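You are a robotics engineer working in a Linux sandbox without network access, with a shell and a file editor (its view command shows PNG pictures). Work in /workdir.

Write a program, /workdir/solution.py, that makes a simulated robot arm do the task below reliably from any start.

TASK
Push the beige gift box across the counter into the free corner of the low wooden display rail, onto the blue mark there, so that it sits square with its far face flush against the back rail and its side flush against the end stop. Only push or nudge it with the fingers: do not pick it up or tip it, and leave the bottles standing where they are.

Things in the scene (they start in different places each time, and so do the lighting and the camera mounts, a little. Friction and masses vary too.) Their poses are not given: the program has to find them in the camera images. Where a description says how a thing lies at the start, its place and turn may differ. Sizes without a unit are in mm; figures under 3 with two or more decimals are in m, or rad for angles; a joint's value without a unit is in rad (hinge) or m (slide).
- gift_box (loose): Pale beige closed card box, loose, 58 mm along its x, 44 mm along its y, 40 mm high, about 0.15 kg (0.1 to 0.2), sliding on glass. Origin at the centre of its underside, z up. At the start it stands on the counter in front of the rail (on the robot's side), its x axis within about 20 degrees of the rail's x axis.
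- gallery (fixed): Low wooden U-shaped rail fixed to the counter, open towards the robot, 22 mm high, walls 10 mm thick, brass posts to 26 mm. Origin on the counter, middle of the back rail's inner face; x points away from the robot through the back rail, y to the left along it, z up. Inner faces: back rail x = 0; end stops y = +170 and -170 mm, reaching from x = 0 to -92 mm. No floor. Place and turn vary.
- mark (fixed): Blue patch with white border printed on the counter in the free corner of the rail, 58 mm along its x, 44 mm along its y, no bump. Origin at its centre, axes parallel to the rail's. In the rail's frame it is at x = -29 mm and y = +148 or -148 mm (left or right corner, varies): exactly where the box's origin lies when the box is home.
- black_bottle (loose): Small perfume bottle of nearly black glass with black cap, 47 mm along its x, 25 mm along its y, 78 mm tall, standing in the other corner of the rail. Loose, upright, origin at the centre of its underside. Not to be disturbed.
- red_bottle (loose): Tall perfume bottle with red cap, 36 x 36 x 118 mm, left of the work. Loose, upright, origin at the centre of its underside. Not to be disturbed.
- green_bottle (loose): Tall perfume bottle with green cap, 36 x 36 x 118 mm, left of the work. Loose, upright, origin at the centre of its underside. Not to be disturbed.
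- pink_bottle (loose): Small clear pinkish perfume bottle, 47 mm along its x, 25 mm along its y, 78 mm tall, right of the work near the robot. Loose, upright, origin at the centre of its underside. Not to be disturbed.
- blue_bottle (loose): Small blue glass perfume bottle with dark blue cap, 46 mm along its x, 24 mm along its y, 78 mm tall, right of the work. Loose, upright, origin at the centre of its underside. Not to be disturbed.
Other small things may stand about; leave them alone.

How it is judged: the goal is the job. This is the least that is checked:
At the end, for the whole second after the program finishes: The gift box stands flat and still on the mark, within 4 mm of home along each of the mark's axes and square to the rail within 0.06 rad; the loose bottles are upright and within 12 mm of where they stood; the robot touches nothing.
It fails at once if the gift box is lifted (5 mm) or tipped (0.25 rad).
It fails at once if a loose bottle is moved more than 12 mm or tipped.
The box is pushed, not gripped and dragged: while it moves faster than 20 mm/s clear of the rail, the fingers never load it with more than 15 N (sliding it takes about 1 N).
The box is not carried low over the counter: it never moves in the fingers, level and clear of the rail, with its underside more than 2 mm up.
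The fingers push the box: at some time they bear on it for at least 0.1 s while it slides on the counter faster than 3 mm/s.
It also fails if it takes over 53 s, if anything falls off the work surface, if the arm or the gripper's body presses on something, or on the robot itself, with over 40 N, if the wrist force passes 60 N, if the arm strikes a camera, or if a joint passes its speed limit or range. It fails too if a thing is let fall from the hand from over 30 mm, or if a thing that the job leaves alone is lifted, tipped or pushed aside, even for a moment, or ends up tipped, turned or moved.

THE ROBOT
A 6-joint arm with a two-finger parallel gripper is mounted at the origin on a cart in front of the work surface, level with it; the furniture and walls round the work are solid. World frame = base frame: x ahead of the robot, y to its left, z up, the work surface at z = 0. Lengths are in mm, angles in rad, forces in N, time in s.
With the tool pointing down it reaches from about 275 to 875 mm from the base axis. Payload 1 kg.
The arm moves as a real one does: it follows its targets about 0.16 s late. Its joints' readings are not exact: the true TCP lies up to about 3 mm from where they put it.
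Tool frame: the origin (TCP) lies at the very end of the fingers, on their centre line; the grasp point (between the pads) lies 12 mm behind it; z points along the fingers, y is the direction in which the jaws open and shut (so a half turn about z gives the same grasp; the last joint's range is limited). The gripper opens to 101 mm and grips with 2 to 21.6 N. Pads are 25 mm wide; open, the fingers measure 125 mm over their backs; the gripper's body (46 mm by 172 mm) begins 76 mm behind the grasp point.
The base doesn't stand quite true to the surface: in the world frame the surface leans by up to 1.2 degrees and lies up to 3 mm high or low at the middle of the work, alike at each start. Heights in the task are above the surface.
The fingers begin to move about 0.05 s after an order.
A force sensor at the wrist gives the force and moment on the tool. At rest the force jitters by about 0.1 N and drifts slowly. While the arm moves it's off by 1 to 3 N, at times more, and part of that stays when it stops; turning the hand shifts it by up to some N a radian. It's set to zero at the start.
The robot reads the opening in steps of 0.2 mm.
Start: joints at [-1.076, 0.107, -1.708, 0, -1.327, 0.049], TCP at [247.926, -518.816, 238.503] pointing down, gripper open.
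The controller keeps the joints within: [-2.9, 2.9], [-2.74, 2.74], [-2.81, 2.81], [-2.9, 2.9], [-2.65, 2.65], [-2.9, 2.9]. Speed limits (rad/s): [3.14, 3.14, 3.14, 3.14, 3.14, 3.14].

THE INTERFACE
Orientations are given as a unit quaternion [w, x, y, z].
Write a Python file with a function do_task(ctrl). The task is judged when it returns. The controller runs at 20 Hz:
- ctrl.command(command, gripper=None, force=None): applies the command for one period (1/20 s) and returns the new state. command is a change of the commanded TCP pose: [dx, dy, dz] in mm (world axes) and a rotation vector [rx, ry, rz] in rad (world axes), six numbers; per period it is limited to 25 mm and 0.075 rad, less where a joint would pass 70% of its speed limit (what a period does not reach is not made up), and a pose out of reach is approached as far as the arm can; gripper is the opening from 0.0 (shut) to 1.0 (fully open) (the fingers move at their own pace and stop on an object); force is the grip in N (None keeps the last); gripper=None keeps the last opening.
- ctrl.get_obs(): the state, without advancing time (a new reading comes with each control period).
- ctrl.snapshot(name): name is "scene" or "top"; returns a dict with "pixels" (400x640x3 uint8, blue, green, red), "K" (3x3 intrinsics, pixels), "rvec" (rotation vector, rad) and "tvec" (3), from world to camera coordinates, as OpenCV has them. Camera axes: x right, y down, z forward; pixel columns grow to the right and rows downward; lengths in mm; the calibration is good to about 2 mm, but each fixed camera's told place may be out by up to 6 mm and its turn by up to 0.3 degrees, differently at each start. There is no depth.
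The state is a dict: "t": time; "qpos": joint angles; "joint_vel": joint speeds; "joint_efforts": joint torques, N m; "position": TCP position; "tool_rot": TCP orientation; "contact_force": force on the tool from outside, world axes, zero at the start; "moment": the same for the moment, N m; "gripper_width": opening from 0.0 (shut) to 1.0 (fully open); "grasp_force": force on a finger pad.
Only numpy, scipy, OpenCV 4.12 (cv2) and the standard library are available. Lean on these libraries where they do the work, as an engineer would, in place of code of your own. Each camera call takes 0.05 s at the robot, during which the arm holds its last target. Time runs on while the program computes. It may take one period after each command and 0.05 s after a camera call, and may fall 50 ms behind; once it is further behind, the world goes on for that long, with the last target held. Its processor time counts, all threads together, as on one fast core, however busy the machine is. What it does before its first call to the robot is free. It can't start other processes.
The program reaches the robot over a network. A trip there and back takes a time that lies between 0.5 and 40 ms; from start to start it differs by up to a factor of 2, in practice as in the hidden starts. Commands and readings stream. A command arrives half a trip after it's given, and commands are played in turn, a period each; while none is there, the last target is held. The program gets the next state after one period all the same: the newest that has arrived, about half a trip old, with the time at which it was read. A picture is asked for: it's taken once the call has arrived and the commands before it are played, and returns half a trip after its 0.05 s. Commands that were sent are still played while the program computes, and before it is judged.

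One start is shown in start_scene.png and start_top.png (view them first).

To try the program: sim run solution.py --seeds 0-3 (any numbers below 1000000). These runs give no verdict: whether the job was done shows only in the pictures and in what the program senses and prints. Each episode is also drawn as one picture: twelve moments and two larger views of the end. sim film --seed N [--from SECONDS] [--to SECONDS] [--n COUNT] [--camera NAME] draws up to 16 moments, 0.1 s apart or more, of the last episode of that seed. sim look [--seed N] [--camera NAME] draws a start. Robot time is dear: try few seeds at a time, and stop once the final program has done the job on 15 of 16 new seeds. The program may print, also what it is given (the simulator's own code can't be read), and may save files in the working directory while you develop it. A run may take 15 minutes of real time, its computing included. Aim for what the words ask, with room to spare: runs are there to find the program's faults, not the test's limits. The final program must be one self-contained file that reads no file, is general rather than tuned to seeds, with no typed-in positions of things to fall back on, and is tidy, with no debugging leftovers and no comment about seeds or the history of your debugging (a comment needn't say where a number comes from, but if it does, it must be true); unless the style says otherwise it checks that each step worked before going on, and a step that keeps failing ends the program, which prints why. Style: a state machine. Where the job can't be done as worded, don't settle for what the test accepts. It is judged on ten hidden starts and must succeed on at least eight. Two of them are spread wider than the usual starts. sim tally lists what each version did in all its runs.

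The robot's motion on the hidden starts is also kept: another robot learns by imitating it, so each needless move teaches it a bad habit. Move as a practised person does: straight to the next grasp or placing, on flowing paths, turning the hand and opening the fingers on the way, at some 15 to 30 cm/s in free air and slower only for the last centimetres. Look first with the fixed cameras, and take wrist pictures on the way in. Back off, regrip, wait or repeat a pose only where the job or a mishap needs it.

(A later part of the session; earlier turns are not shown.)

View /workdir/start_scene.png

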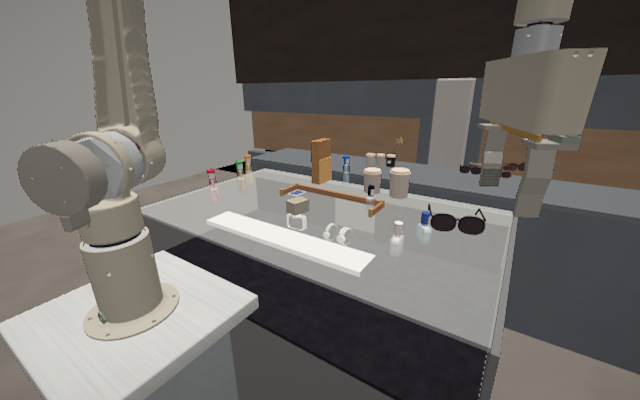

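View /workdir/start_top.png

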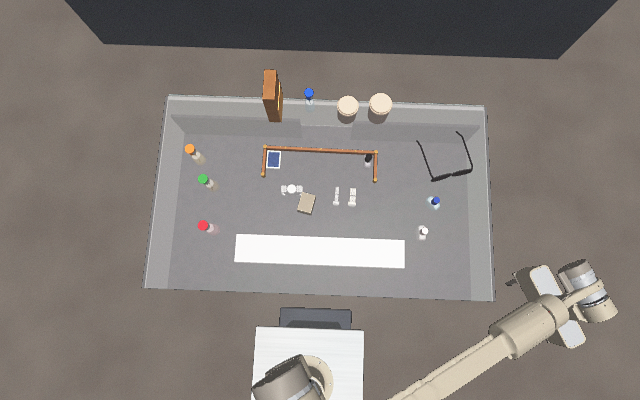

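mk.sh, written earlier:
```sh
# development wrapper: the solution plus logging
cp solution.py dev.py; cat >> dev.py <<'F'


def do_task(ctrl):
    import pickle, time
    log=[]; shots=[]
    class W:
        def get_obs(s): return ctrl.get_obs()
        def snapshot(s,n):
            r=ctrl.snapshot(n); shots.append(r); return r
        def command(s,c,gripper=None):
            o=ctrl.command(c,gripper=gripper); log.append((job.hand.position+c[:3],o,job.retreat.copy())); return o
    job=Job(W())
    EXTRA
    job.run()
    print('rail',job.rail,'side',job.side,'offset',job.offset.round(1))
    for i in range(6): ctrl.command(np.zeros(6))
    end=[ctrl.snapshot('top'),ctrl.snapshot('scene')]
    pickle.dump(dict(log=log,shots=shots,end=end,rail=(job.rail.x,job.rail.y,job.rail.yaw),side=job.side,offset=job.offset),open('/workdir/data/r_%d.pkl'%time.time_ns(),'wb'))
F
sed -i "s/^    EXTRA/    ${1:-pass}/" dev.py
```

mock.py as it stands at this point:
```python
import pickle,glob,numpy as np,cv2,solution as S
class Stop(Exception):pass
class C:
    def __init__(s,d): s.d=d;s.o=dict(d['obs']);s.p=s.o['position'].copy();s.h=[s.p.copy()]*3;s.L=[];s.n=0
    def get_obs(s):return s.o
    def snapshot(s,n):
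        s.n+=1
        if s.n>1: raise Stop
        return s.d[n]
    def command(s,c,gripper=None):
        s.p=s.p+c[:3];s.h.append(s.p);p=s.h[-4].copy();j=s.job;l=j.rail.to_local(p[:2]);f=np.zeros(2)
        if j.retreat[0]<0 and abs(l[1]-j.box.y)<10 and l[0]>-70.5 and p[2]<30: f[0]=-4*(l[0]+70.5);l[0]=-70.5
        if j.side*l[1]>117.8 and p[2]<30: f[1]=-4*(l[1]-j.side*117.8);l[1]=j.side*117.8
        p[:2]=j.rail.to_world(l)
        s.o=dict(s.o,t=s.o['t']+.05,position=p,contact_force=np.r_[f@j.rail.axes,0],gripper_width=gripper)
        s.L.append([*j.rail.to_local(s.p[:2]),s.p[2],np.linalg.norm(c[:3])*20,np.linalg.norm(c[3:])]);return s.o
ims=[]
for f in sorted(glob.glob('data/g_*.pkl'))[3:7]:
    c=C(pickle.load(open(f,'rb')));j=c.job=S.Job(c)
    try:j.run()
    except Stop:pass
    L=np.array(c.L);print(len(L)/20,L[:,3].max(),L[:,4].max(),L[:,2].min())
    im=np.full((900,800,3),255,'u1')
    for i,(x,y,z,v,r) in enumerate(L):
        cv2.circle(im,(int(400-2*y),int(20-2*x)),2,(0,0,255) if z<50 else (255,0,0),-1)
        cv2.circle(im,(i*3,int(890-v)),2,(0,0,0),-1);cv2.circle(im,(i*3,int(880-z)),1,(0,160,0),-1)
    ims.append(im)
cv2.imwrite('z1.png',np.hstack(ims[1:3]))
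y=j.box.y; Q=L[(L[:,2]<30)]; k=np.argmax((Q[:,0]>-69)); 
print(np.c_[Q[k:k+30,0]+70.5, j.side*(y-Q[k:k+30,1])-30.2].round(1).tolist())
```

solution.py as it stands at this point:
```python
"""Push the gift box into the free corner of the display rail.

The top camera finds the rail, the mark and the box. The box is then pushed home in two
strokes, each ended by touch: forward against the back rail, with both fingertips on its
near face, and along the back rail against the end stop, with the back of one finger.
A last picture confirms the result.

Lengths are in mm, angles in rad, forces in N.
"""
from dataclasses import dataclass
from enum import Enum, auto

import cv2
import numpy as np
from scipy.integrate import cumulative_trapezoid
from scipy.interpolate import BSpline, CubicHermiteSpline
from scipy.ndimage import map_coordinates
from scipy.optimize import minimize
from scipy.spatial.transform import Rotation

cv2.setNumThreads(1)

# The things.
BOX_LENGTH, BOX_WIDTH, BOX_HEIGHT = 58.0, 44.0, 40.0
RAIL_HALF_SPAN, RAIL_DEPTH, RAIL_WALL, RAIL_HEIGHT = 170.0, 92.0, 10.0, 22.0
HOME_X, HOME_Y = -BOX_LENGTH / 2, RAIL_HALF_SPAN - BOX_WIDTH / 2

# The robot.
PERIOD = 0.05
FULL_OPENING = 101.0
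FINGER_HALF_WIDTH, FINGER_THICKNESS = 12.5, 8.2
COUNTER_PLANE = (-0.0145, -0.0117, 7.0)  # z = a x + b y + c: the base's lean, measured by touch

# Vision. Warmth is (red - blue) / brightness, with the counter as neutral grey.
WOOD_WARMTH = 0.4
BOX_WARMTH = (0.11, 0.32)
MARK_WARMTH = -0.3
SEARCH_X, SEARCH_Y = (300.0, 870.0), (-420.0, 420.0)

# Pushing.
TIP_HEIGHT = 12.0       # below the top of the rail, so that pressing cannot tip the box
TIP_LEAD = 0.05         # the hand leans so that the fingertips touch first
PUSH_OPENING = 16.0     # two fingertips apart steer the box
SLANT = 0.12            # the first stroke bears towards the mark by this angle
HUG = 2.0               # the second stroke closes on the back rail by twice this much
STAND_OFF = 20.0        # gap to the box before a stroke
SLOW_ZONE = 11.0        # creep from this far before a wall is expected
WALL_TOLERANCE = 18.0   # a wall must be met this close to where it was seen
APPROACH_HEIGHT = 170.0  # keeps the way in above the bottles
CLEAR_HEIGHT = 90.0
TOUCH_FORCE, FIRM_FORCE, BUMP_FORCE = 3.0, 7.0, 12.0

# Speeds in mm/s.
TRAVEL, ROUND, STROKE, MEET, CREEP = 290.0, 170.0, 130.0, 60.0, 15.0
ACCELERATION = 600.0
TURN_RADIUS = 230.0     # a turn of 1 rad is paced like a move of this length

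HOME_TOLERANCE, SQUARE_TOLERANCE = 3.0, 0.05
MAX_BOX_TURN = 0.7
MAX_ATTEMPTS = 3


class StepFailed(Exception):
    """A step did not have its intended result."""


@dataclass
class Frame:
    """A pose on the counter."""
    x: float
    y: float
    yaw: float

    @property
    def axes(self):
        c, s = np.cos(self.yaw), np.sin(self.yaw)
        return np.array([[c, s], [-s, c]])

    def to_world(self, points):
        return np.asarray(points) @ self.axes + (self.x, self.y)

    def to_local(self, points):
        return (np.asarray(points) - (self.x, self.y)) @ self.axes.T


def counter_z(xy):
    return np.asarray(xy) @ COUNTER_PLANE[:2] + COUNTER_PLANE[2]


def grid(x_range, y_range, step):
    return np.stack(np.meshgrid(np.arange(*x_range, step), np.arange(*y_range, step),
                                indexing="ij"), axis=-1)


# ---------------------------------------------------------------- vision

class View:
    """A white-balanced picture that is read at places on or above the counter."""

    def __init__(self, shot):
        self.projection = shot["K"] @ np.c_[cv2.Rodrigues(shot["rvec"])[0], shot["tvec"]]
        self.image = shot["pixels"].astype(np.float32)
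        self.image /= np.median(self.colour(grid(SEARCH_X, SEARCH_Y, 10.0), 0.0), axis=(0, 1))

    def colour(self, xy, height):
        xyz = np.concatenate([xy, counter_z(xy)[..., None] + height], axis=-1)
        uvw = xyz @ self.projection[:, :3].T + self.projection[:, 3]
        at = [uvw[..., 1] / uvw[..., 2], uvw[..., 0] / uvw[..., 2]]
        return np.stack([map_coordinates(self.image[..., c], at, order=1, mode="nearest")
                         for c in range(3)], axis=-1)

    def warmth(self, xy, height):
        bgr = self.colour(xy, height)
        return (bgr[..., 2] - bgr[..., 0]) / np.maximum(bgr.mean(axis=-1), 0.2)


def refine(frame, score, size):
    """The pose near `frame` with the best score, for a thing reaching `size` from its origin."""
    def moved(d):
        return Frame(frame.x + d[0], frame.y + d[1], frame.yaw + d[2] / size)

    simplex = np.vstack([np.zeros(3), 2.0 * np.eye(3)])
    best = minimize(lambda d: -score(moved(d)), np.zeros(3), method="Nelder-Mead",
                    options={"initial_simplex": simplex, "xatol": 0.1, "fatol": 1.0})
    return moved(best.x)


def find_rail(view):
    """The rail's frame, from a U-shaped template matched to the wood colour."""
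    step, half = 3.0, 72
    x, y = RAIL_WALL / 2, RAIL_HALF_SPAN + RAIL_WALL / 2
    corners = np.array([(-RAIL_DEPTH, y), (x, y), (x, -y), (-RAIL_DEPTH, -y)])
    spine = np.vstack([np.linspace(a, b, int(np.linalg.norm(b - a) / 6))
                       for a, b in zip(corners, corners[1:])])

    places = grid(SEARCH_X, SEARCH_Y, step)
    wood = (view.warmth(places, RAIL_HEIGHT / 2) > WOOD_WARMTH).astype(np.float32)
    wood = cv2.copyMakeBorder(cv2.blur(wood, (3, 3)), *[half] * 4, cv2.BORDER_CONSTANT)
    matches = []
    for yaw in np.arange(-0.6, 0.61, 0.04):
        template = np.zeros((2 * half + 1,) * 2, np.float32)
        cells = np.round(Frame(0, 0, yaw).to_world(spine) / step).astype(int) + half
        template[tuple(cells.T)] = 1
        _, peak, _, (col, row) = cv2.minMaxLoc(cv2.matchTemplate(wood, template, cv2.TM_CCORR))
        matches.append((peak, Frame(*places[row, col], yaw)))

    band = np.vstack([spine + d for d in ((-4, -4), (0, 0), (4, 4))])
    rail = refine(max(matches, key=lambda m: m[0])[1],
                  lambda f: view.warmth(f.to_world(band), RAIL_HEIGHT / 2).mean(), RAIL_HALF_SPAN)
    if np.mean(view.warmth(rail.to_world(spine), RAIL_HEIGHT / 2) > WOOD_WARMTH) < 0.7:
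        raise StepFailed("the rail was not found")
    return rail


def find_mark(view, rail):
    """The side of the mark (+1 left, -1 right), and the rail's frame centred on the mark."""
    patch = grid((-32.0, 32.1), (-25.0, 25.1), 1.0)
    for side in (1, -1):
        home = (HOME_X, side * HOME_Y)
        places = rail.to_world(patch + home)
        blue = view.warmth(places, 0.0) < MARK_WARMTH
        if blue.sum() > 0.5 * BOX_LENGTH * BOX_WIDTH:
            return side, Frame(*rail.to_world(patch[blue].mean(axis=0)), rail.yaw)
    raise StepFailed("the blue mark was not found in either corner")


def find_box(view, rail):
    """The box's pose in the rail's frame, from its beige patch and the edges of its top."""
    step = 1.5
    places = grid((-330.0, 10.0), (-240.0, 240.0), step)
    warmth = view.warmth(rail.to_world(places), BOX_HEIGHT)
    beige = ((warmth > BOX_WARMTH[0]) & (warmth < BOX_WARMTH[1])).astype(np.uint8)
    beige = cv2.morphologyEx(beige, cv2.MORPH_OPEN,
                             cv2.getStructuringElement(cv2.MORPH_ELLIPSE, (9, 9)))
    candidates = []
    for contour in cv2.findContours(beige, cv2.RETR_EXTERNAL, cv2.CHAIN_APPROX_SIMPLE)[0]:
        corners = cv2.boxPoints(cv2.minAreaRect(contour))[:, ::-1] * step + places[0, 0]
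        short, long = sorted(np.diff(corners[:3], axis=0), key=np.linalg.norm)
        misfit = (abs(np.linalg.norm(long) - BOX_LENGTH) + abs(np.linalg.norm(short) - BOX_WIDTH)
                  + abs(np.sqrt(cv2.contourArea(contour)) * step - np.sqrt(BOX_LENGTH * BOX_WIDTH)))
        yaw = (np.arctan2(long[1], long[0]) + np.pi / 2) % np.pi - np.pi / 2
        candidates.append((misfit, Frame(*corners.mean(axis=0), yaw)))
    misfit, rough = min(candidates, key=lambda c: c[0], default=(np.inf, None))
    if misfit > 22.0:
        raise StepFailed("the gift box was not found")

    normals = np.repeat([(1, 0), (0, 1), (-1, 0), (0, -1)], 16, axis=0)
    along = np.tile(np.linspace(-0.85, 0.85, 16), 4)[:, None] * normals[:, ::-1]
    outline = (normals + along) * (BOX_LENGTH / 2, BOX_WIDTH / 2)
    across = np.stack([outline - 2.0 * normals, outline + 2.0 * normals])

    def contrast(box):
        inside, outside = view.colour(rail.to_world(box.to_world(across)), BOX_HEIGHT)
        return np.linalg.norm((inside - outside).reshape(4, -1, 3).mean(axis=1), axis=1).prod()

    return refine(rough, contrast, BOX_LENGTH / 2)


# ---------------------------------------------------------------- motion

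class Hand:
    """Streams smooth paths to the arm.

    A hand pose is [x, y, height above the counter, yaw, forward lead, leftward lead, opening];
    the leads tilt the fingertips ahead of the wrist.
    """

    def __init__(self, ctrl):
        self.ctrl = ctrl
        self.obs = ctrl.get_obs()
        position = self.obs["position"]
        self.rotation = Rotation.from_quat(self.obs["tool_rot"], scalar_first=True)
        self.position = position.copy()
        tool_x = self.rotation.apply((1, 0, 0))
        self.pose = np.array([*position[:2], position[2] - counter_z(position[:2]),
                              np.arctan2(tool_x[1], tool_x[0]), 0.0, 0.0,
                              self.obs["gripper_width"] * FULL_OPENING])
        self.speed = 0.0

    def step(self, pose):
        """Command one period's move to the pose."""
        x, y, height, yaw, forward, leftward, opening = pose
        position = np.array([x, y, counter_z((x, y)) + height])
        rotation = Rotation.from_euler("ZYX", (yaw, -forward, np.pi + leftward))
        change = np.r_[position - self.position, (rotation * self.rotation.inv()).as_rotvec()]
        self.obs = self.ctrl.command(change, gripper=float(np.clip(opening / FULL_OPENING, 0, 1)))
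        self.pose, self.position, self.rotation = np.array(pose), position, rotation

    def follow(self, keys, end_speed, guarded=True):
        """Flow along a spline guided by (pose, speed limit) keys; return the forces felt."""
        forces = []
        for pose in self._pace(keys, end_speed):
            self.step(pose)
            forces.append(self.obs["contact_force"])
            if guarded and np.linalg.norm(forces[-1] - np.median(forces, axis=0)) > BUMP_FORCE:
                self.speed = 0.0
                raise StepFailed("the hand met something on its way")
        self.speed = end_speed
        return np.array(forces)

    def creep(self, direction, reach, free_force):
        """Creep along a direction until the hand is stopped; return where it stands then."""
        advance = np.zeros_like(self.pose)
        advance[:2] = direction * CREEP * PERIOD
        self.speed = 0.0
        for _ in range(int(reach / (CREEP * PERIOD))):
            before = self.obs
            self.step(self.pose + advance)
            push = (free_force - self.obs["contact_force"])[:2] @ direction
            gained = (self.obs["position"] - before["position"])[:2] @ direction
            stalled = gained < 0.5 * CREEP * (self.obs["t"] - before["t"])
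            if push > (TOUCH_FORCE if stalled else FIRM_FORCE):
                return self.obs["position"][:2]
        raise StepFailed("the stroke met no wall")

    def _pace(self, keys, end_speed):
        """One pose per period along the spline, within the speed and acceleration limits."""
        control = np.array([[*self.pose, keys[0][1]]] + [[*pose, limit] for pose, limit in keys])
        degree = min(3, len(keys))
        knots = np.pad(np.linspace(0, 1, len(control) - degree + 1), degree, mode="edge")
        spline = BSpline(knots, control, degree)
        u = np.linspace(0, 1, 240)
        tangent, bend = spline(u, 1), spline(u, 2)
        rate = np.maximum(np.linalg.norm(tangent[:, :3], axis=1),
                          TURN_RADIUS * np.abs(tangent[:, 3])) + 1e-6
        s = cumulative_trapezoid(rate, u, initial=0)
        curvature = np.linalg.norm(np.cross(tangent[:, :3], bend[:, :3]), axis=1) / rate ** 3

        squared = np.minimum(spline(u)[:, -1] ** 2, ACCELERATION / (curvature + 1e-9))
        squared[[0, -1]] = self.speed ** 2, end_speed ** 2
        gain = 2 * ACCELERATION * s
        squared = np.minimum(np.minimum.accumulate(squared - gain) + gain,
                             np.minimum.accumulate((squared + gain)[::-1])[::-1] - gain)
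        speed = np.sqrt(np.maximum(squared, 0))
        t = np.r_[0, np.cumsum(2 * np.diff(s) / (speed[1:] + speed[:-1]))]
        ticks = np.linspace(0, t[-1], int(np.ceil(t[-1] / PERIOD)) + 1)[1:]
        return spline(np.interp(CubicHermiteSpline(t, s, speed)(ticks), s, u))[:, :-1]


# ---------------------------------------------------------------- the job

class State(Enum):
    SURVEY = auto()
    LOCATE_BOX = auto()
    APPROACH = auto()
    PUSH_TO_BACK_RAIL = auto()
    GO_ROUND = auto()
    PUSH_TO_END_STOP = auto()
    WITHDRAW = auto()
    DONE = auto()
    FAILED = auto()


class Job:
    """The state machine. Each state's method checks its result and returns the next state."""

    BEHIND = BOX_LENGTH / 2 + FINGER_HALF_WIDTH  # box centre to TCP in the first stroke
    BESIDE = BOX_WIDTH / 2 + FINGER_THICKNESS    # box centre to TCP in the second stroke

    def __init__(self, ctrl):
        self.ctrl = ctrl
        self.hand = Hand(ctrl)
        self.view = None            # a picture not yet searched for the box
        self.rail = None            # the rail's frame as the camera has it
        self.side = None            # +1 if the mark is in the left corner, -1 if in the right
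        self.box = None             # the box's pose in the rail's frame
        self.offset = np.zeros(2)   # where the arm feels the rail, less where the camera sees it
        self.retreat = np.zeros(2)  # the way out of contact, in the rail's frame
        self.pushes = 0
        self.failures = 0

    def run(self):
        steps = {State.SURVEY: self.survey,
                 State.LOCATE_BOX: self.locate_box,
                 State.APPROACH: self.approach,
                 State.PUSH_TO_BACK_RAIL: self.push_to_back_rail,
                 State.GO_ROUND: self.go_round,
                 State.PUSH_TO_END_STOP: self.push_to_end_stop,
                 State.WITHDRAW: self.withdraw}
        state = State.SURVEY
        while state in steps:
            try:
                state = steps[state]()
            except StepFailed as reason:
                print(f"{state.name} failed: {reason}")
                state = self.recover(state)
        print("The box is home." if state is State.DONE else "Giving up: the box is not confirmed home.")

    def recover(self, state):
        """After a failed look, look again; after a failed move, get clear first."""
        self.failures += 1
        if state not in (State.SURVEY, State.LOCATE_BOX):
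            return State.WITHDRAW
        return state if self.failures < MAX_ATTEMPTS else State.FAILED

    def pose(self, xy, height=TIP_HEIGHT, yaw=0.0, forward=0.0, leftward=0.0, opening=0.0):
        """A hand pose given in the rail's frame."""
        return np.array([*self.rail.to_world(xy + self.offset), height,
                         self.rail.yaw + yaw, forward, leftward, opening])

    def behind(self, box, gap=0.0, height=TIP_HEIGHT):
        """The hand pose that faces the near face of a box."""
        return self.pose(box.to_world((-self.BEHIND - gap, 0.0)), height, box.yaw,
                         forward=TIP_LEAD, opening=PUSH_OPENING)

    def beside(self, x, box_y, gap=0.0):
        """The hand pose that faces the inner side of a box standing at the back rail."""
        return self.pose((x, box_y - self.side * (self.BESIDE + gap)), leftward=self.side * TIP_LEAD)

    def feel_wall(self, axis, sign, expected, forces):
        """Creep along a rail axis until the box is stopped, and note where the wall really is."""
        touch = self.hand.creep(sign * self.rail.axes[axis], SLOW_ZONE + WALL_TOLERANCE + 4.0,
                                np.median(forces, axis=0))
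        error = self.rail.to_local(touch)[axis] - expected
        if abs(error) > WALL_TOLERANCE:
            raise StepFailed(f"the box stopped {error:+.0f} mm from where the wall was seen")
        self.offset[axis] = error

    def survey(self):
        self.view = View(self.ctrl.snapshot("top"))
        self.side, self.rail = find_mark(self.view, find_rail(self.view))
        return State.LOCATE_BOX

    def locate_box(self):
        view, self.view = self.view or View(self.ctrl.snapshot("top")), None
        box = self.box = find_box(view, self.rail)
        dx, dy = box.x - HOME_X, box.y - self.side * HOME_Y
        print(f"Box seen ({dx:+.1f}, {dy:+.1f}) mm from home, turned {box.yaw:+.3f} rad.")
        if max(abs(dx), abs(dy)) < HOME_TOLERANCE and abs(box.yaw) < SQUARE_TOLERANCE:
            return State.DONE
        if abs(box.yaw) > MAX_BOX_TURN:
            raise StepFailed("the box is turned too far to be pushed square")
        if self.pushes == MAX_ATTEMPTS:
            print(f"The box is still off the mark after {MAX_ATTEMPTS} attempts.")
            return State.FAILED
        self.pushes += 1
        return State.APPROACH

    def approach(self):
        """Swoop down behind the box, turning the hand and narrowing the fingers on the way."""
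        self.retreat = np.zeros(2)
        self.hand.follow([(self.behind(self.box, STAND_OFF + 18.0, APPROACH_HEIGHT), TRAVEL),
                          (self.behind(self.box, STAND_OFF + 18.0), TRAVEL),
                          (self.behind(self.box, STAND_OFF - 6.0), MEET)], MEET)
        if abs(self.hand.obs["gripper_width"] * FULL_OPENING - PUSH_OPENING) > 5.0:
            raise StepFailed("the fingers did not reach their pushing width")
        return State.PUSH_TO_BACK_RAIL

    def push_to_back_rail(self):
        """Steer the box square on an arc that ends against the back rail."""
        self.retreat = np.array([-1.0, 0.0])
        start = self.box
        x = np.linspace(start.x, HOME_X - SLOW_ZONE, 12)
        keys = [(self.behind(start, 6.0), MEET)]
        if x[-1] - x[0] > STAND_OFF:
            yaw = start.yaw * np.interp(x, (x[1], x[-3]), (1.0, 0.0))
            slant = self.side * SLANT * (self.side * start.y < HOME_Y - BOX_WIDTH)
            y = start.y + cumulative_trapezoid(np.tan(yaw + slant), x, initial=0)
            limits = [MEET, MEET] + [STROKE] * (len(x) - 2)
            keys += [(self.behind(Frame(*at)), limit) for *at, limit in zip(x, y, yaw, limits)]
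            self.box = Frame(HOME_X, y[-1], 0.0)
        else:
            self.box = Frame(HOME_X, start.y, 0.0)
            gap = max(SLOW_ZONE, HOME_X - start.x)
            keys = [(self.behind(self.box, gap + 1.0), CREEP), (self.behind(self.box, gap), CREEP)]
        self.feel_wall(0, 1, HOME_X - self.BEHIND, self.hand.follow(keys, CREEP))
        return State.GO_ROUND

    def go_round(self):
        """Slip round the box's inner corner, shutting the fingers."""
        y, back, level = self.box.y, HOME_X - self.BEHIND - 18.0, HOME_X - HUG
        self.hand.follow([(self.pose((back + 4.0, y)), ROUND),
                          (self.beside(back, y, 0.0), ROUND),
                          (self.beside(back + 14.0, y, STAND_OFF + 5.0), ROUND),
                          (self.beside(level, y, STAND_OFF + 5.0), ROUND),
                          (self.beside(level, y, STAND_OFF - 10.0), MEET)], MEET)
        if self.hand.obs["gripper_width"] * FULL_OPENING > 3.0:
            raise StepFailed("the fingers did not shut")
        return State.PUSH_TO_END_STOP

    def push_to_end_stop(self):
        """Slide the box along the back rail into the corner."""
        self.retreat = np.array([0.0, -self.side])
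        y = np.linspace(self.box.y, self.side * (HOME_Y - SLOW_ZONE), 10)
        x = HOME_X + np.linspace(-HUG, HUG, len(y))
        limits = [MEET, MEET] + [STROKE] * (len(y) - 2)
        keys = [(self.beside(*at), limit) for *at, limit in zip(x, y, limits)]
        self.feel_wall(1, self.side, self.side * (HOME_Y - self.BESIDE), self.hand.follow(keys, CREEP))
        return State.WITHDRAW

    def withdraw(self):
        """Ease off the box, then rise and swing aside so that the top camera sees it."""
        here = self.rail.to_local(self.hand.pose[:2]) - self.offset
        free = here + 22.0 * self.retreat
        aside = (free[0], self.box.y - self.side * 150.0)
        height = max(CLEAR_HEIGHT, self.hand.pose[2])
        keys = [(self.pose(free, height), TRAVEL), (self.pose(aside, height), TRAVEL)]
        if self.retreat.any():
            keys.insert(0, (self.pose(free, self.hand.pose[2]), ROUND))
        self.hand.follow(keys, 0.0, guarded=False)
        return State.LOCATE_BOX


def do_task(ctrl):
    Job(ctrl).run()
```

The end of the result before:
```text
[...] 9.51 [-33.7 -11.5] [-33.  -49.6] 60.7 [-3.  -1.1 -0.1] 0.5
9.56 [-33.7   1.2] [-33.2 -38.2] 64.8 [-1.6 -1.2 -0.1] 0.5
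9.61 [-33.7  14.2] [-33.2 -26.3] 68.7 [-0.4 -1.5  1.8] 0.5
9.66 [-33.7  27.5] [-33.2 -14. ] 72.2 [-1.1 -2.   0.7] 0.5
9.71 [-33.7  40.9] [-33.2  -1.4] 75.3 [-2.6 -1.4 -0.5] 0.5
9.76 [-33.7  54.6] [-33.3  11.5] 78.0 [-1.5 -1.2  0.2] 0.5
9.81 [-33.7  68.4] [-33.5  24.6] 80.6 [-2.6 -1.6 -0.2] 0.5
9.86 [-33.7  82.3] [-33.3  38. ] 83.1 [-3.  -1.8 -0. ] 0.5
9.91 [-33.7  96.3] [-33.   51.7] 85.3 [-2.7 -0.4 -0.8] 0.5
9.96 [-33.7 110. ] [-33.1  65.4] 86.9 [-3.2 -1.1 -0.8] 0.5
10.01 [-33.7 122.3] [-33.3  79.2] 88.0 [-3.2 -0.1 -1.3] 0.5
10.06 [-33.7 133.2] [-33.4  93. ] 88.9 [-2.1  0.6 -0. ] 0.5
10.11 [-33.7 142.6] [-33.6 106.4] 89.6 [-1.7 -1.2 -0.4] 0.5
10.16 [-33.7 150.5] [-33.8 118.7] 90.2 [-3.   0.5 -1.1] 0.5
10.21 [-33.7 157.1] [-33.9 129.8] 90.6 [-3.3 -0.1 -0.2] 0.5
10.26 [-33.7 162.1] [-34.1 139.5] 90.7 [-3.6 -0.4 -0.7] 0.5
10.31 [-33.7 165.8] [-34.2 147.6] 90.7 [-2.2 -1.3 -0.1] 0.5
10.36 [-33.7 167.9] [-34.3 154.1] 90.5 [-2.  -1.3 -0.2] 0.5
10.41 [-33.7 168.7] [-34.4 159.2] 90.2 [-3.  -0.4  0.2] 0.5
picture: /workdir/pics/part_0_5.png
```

```bash
cd /workdir; python3 - <<'E'
s=open('solution.py').read()
def rep(a,b):
    global s
    assert s.count(a)==1,a
    s=s.replace(a,b)
a=s.index('# Pushing.'); b=s.index('HOME_TOLERANCE, SQUARE')
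s=s[:a]+'''# Pushing.
TIP_HEIGHT = 12.0        # below the top of the rail, so that pressing cannot tip the box
TIP_LEAD = 0.05          # the hand leans so that the fingertips touch first
PUSH_OPENING = 18.0      # two fingertips set apart can steer the box
LANE = 80.0              # the first stroke bears towards this distance from the rail's middle,
MAX_SLANT = 0.16         # but by no more than this angle
HUG = 2.0                # the second stroke closes on the back rail by twice this much
STAND_OFF = 14.0         # gap to the box at the start of a stroke
SLOW_ZONE = 11.0         # creep from this far before a wall is expected
WALL_TOLERANCE = 18.0    # a wall must be met this close to where it was seen
SAFE_HEIGHT = 170.0      # above all the bottles
PARK_HEIGHT = 80.0
PARK_ASIDE = 185.0       # this far beside the box the hand does not hide it
TOUCH_FORCE, FIRM_FORCE, BUMP_FORCE = 3.0, 7.0, 12.0

# Speeds in mm/s.
TRAVEL, ROUND, STROKE, MEET, CREEP = 290.0, 170.0, 140.0, 60.0, 20.0
ACCELERATION = 600.0
TURN_RADIUS = 230.0      # a turn of 1 rad is paced like a move of this length

'''+s[b:]
rep('''        """Creep along a direction until the hand is stopped; return where it stands then."""
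        advance = np.zeros_like(self.pose)
        advance[:2] = direction * CREEP * PERIOD
''','''        """Creep along a direction until the hand is stopped, ease off, and return the place."""
        heading = np.r_[direction, np.zeros(5)]
''')
rep("self.step(self.pose + advance)","self.step(self.pose + CREEP * PERIOD * heading)")
rep('''                return self.obs["position"][:2]
''','''                touch = self.obs["position"][:2]
                self.step(self.pose + ((touch - self.pose[:2]) @ direction - 1.0) * heading)
                return touch
''')
rep('''    WITHDRAW = auto()
''','''    WITHDRAW = auto()
    BACK_OUT = auto()
''')
rep('''State.WITHDRAW: self.withdraw}''','''State.WITHDRAW: self.withdraw,
                 State.BACK_OUT: self.back_out}''')
rep('''            return State.WITHDRAW
        return state if''','''            return State.BACK_OUT
        return state if''')
rep('''        print("The box is home." if state is State.DONE else "Giving up: the box is not confirmed home.")''',
'''        print("The box is home." if state is State.DONE else "Giving up.")''')
a=s.index('    def approach(self)'); b=s.index('def do_task')
s=s[:a]+'''    def approach(self):
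        """Swoop down behind the box, turning the hand and narrowing the fingers on the way."""
        self.retreat = -self.box.axes[0]
        self.hand.follow([(self.behind(self.box, STAND_OFF + 24.0, SAFE_HEIGHT), TRAVEL),
                          (self.behind(self.box, STAND_OFF + 24.0), TRAVEL),
                          (self.behind(self.box, STAND_OFF), MEET)], MEET)
        if abs(self.hand.obs["gripper_width"] * FULL_OPENING - PUSH_OPENING) > 5.0:
            raise StepFailed("the fingers did not reach their pushing width")
        return State.PUSH_TO_BACK_RAIL

    def push_to_back_rail(self):
        """Steer the box square on an arc that ends against the back rail."""
        self.retreat = np.array([-1.0, 0.0])
        x0, y0 = self.box.to_world((-STAND_OFF, 0.0))
        x = np.linspace(x0, max(HOME_X - SLOW_ZONE, x0 + 1.0), 14)
        index = np.arange(len(x))
        yaw = self.box.yaw * np.interp(index, (2, len(x) - 2), (1.0, 0.0))
        y = y0 + cumulative_trapezoid(np.tan(yaw), x, initial=0)
        slant = np.clip((LANE - self.side * y[-1]) / (x[-1] - x[2]), 0.0, MAX_SLANT)
        y += self.side * slant * np.maximum(x - x[2], 0.0)
        limits = np.where(index < 3, MEET, STROKE)
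        keys = [(self.behind(Frame(*at)), limit) for *at, limit in zip(x, y, yaw, limits)]
        self.box = Frame(HOME_X, y[-1], 0.0)
        self.feel_wall(0, 1, HOME_X - self.BEHIND, self.hand.follow(keys[1:], CREEP))
        return State.GO_ROUND

    def go_round(self):
        """Slip round the box's inner corner, shutting the fingers."""
        y, back, level = self.box.y, HOME_X - self.BEHIND - 16.0, HOME_X - HUG
        self.hand.follow([(self.behind(self.box, 12.0), ROUND),
                          (self.beside(back, y), ROUND),
                          (self.beside(back + 10.0, y, STAND_OFF + 8.0), ROUND),
                          (self.beside(level, y, STAND_OFF + 9.0), ROUND),
                          (self.beside(level, y, STAND_OFF), MEET)], MEET)
        if self.hand.obs["gripper_width"] * FULL_OPENING > 3.0:
            raise StepFailed("the fingers did not shut")
        return State.PUSH_TO_END_STOP

    def push_to_end_stop(self):
        """Slide the box along the back rail into the corner."""
        self.retreat = np.array([0.0, -self.side])
        start = self.side * self.box.y - STAND_OFF
        y = np.linspace(start, max(HOME_Y - SLOW_ZONE, start + 1.0), 14)
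        x = HOME_X + np.linspace(-HUG, HUG, len(y))
        limits = np.where(y < start + 2 * STAND_OFF, MEET, STROKE)
        keys = [(self.beside(*at), limit) for *at, limit in zip(x, self.side * y, limits)]
        self.box = Frame(HOME_X, self.side * HOME_Y, 0.0)
        self.feel_wall(1, self.side, self.side * (HOME_Y - self.BESIDE),
                       self.hand.follow(keys[1:], CREEP))
        return State.WITHDRAW

    def withdraw(self, height=PARK_HEIGHT):
        """Draw away from the box, rising and swinging aside so that the top camera sees it."""
        free = self.rail.to_local(self.hand.pose[:2]) - self.offset + 25.0 * self.retreat
        aside = (free[0], self.box.y - self.side * PARK_ASIDE)
        self.hand.follow([(self.pose(free, self.hand.pose[2]), ROUND),
                          (self.pose(free, height), TRAVEL),
                          (self.pose(aside, height), TRAVEL)], 0.0, guarded=False)
        return State.LOCATE_BOX

    def back_out(self):
        """Withdraw from wherever a move failed, high enough to clear everything."""
        return self.withdraw(SAFE_HEIGHT)


'''+s[b:]
open('solution.py','w').write(s)
E
sed -i 's/if j.retreat\[0\]<0 and/if j.retreat[0]==-1 and/' mock.py; python3 mock.py | tail -3
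sh mk.sh; sim run dev.py --seeds 4,7; python3 rep.py 2
```

View /workdir/z1.png

```text
GO_ROUND failed: the hand met something on its way
6.7 287.487343538424 0.025907365590976388 9.790035361263223
[[2.0, -30.2], [3.0, -30.2], [4.0, -30.2], [-1.0, -30.2], [-1.7, -30.2], [-3.9, -29.8], [-7.1, -28.2], [-7.8, -28.2], [-9.9, -28.2], [-12.7, -28.1], [-15.6, -27.8], [-18.2, -27.1]]
seed 4: ran (11.76 s)
  peaks (forces smoothed over 0.04 s; joint_speed as a share of its limit): {'wrist_N': 7.85, 'joint_speed': 0.2}
  printed:
    Box seen (-121.2, +186.5) mm from home, turned +0.347 rad.
    Box seen (-0.2, +0.5) mm from home, turned +0.016 rad.
    The box is home.
    rail Frame(x=np.float64(672.4509242285819), y=np.float64(-28.693312989789405), yaw=np.float64(-0.17253315263581012)) side -1 offset [ 3.6 -2.9]
seed 7: ran (11.05 s)
  peaks (forces smoothed over 0.04 s; joint_speed as a share of its limit): {'wrist_N': 7.74, 'joint_speed': 0.22}
  printed:
    Box seen (-137.8, +150.0) mm from home, turned +0.357 rad.
    Box seen (+0.4, +0.3) mm from home, turned -0.001 rad.
    The box is home.
    rail Frame(x=np.float64(587.5145207020639), y=np.float64(-16.147147255821434), yaw=np.float64(-0.10607281025149701)) side -1 offset [-1.1  0.2]
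seed 4 drawn, picture: /workdir/pics/film_17_4.png
seed 7 drawn, picture: /workdir/pics/film_17_7.png
2 run
891201.pkl T 9.3 side -1 offset [-1.1  0.2] end [0.4 0.2] -0.002 peak [6.9 6.8 5.8]
974303.pkl T 10.0 side -1 offset [ 3.6 -2.9] end [-0.3  0.6] 0.016 peak [5.1 6.  5.5]
```

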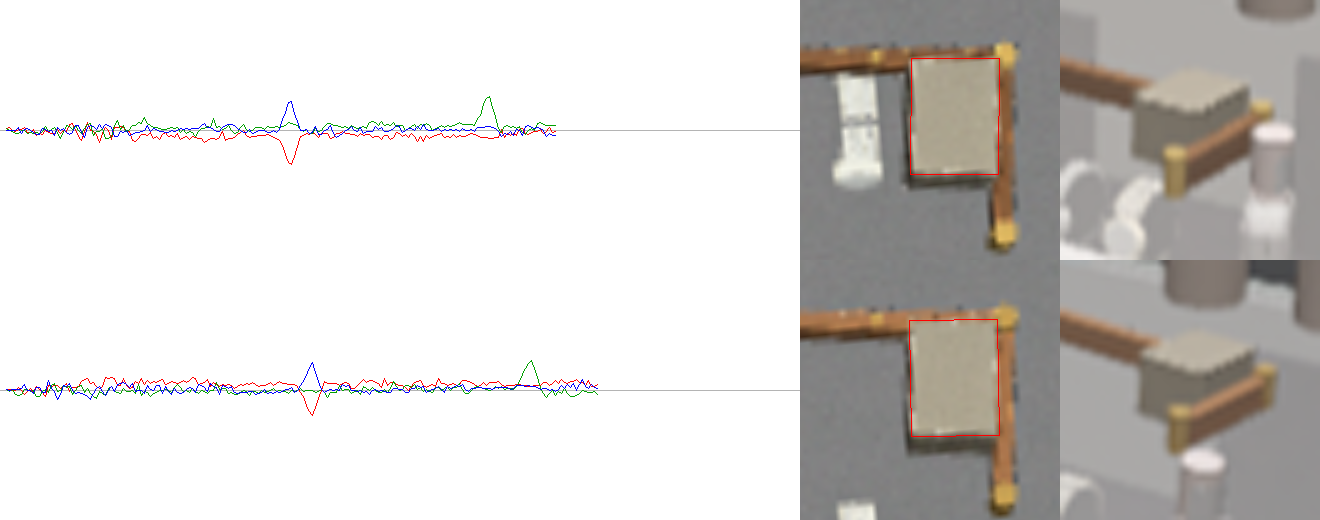

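```bash
cd /workdir; python3 - <<'E'
s=open('solution.py').read()
def rep(a,b):
    global s
    assert s.count(a)==1,a
    s=s.replace(a,b)
rep("from dataclasses","from collections import deque\nfrom dataclasses")
rep("PERIOD = 0.05\n","PERIOD = 0.05\nLAG_PERIODS = 5  # until a command shows in the readings\n")
rep('''        self.speed = 0.0

    def step''','''        self.speed = 0.0
        self.forces = deque([self.obs["contact_force"]], maxlen=30)

    def free_force(self):
        """What the drifting force sensor has lately read without a wall in the way."""
        return np.median(self.forces, axis=0)

    def step''')
rep('''        self.pose, self.position, self.rotation =''','''        self.forces.append(self.obs["contact_force"])
        self.pose, self.position, self.rotation =''')
a=s.index('        """Flow along'); b=s.index('        """Creep along a direction')
s=s[:a]+'''        """Flow along a spline guided by (pose, speed limit) keys."""
        for tick, pose in enumerate(self._pace(keys, end_speed)):
            self.step(pose)
            load = np.linalg.norm(self.obs["contact_force"] - self.free_force())
            if guarded and tick >= LAG_PERIODS and load > BUMP_FORCE:
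                self.speed = 0.0
                raise StepFailed("the hand met something on its way")
        self.speed = end_speed

    def creep(self, direction, reach):
'''+s[b:]
rep('''        heading = np.r_[direction, np.zeros(5)]
''','''        heading = np.r_[direction, np.zeros(5)]
        free_force = self.free_force()
''')
rep("def feel_wall(self, axis, sign, expected, forces):","def feel_wall(self, axis, sign, expected):")
rep(''' + 4.0,
                                np.median(forces, axis=0))''',''' + 6.0)''')
rep('''        self.feel_wall(0, 1, HOME_X - self.BEHIND, self.hand.follow(keys[1:], CREEP))
''','''        self.hand.follow(keys[1:], CREEP)
        self.feel_wall(0, 1, HOME_X - self.BEHIND)
''')
rep('''        self.feel_wall(1, self.side, self.side * (HOME_Y - self.BESIDE),
                       self.hand.follow(keys[1:], CREEP))
''','''        self.hand.follow(keys[1:], CREEP)
        self.feel_wall(1, self.side, self.side * (HOME_Y - self.BESIDE))
''')
open('solution.py','w').write(s)
E
python3 mock.py | tail -3
sh mk.sh "job.offset[:]=(13,9)"; sim run dev.py --seeds 4
sh mk.sh "job.offset[:]=(-8,-14)"; sim run dev.py --seeds 4
# mishap: first end-stop stroke is cut short (box left ~11 mm off)
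sh mk.sh "fw=job.feel_wall; job.feel_wall=lambda a,s,e: None if (a==1 and job.pushes==1) else fw(a,s,e)"; sim run dev.py --seeds 6
# mishap: first back-rail stroke reports a failure short of the rail
sh mk.sh "fw=job.feel_wall; job.feel_wall=lambda a,s,e: job.hand.creep(job.rail.axes[0],1.0) if (a==0 and job.pushes==1) else fw(a,s,e)"; sim run dev.py --seeds 3
python3 rep.py 4
```

View /workdir/z1.png

```text
Box seen (-112.0, -121.4) mm from home, turned -0.323 rad.
9.1 287.487343538424 0.025907365590976388 8.059563437007244
[[2.0, 91.6], [3.0, 91.6], [4.0, 91.6], [-1.0, 91.6], [-1.7, 91.7], [-3.9, 92.1], [-7.1, 93.7], [-9.8, 96.9], [-12.0, 101.9], [-13.2, 108.8], [-13.4, 117.0], [-12.5, 124.3], [-10.7, 129.8], [-7.8, 134.0], [-3.6, 137.3], [2.5, 140.0], [10.3, 142.0], [18.7, 143.0], [26.2, 143.0], [32.2, 142.1], [36.5, 140.5], [38.8, 138.4], [39.5, 135.8], [39.6, 132.9], [39.7, 130.0], [39.8, 127.0], [39.9, 124.0], [40.0, 120.9], [40.1, 117.5], [40.2, 113.6]]
seed 4: ran (11.56 s)
  peaks (forces smoothed over 0.04 s; joint_speed as a share of its limit): {'wrist_N': 6.9, 'joint_speed': 0.21}
  printed:
    Box seen (-121.2, +186.5) mm from home, turned +0.347 rad.
    Box seen (-0.3, +0.7) mm from home, turned +0.008 rad.
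    The box is home.
    rail Frame(x=np.float64(672.4509242285819), y=np.float64(-28.693312989789405), yaw=np.float64(-0.17253315263581012)) side -1 offset [ 3.7 -2.8]
seed 4 drawn, picture: /workdir/pics/film_18_4.png
1 run
seed 4: ran (11.41 s)
  peaks (forces smoothed over 0.04 s; joint_speed as a share of its limit): {'wrist_N': 7.71, 'joint_speed': 0.2}
  printed:
    Box seen (-121.2, +186.5) mm from home, turned +0.347 rad.
    Box seen (-0.1, +0.5) mm from home, turned +0.014 rad.
    The box is home.
    rail Frame(x=np.float64(672.4509242285819), y=np.float64(-28.693312989789405), yaw=np.float64(-0.17253315263581012)) side -1 offset [ 3.6 -2.8]
seed 4 drawn, picture: /workdir/pics/film_19_4.png
1 run
seed 6: ran (15.96 s)
  peaks (forces smoothed over 0.04 s; joint_speed as a share of its limit): {'wrist_N': 8.04, 'joint_speed': 0.25}
  printed:
    Box seen (-112.0, -121.4) mm from home, turned -0.323 rad.
    Box seen (+0.1, -12.6) mm from home, turned +0.021 rad.
    Box seen (+0.1, +0.0) mm from home, turned +0.000 rad.
    The box is home.
    rail Frame(x=np.float64(613.0464887203542), y=np.float64(79.3126773313551), yaw=np.float64(-0.0435901382414644)) side 1 offset [-0.5 -1.4]
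seed 6 drawn, picture: /workdir/pics/film_20_6.png
1 run
seed 3: ran (14.21 s)
  peaks (forces smoothed over 0.04 s; joint_speed as a share of its limit): {'wrist_N': 7.15, 'joint_speed': 0.21}
  printed:
    Box seen (-131.3, +168.1) mm from home, turned -0.172 rad.
    PUSH_TO_BACK_RAIL failed: the stroke met no wall
    Box seen (-10.1, +138.0) mm from home, turned -0.003 rad.
    Box seen (+0.3, +0.4) mm from home, turned +0.011 rad.
    The box is home.
    rail Frame(x=np.float64(703.5369052722173), y=np.float64(22.059972711384226), yaw=np.float64(0.034873646935563635)) side -1 offset [-3.   4.9]
seed 3 drawn, picture: /workdir/pics/film_21_3.png
1 run
371224.pkl T 9.8 side -1 offset [ 3.7 -2.8] end [-0.2  0.6] 0.016 peak [4.8 5.  4.3]
460109.pkl T 9.6 side -1 offset [ 3.6 -2.8] end [-0.3  0.5] 0.008 peak [5.1 5.8 5.5]
100457.pkl T 14.2 side 1 offset [-0.5 -1.4] end [0.1 0.1] -0.002 peak [7.9 6.2 5.3]
543850.pkl T 12.4 side -1 offset [-3.   4.9] end [0.3 0.5] 0.012 peak [6.4 5.4 5. ]
```

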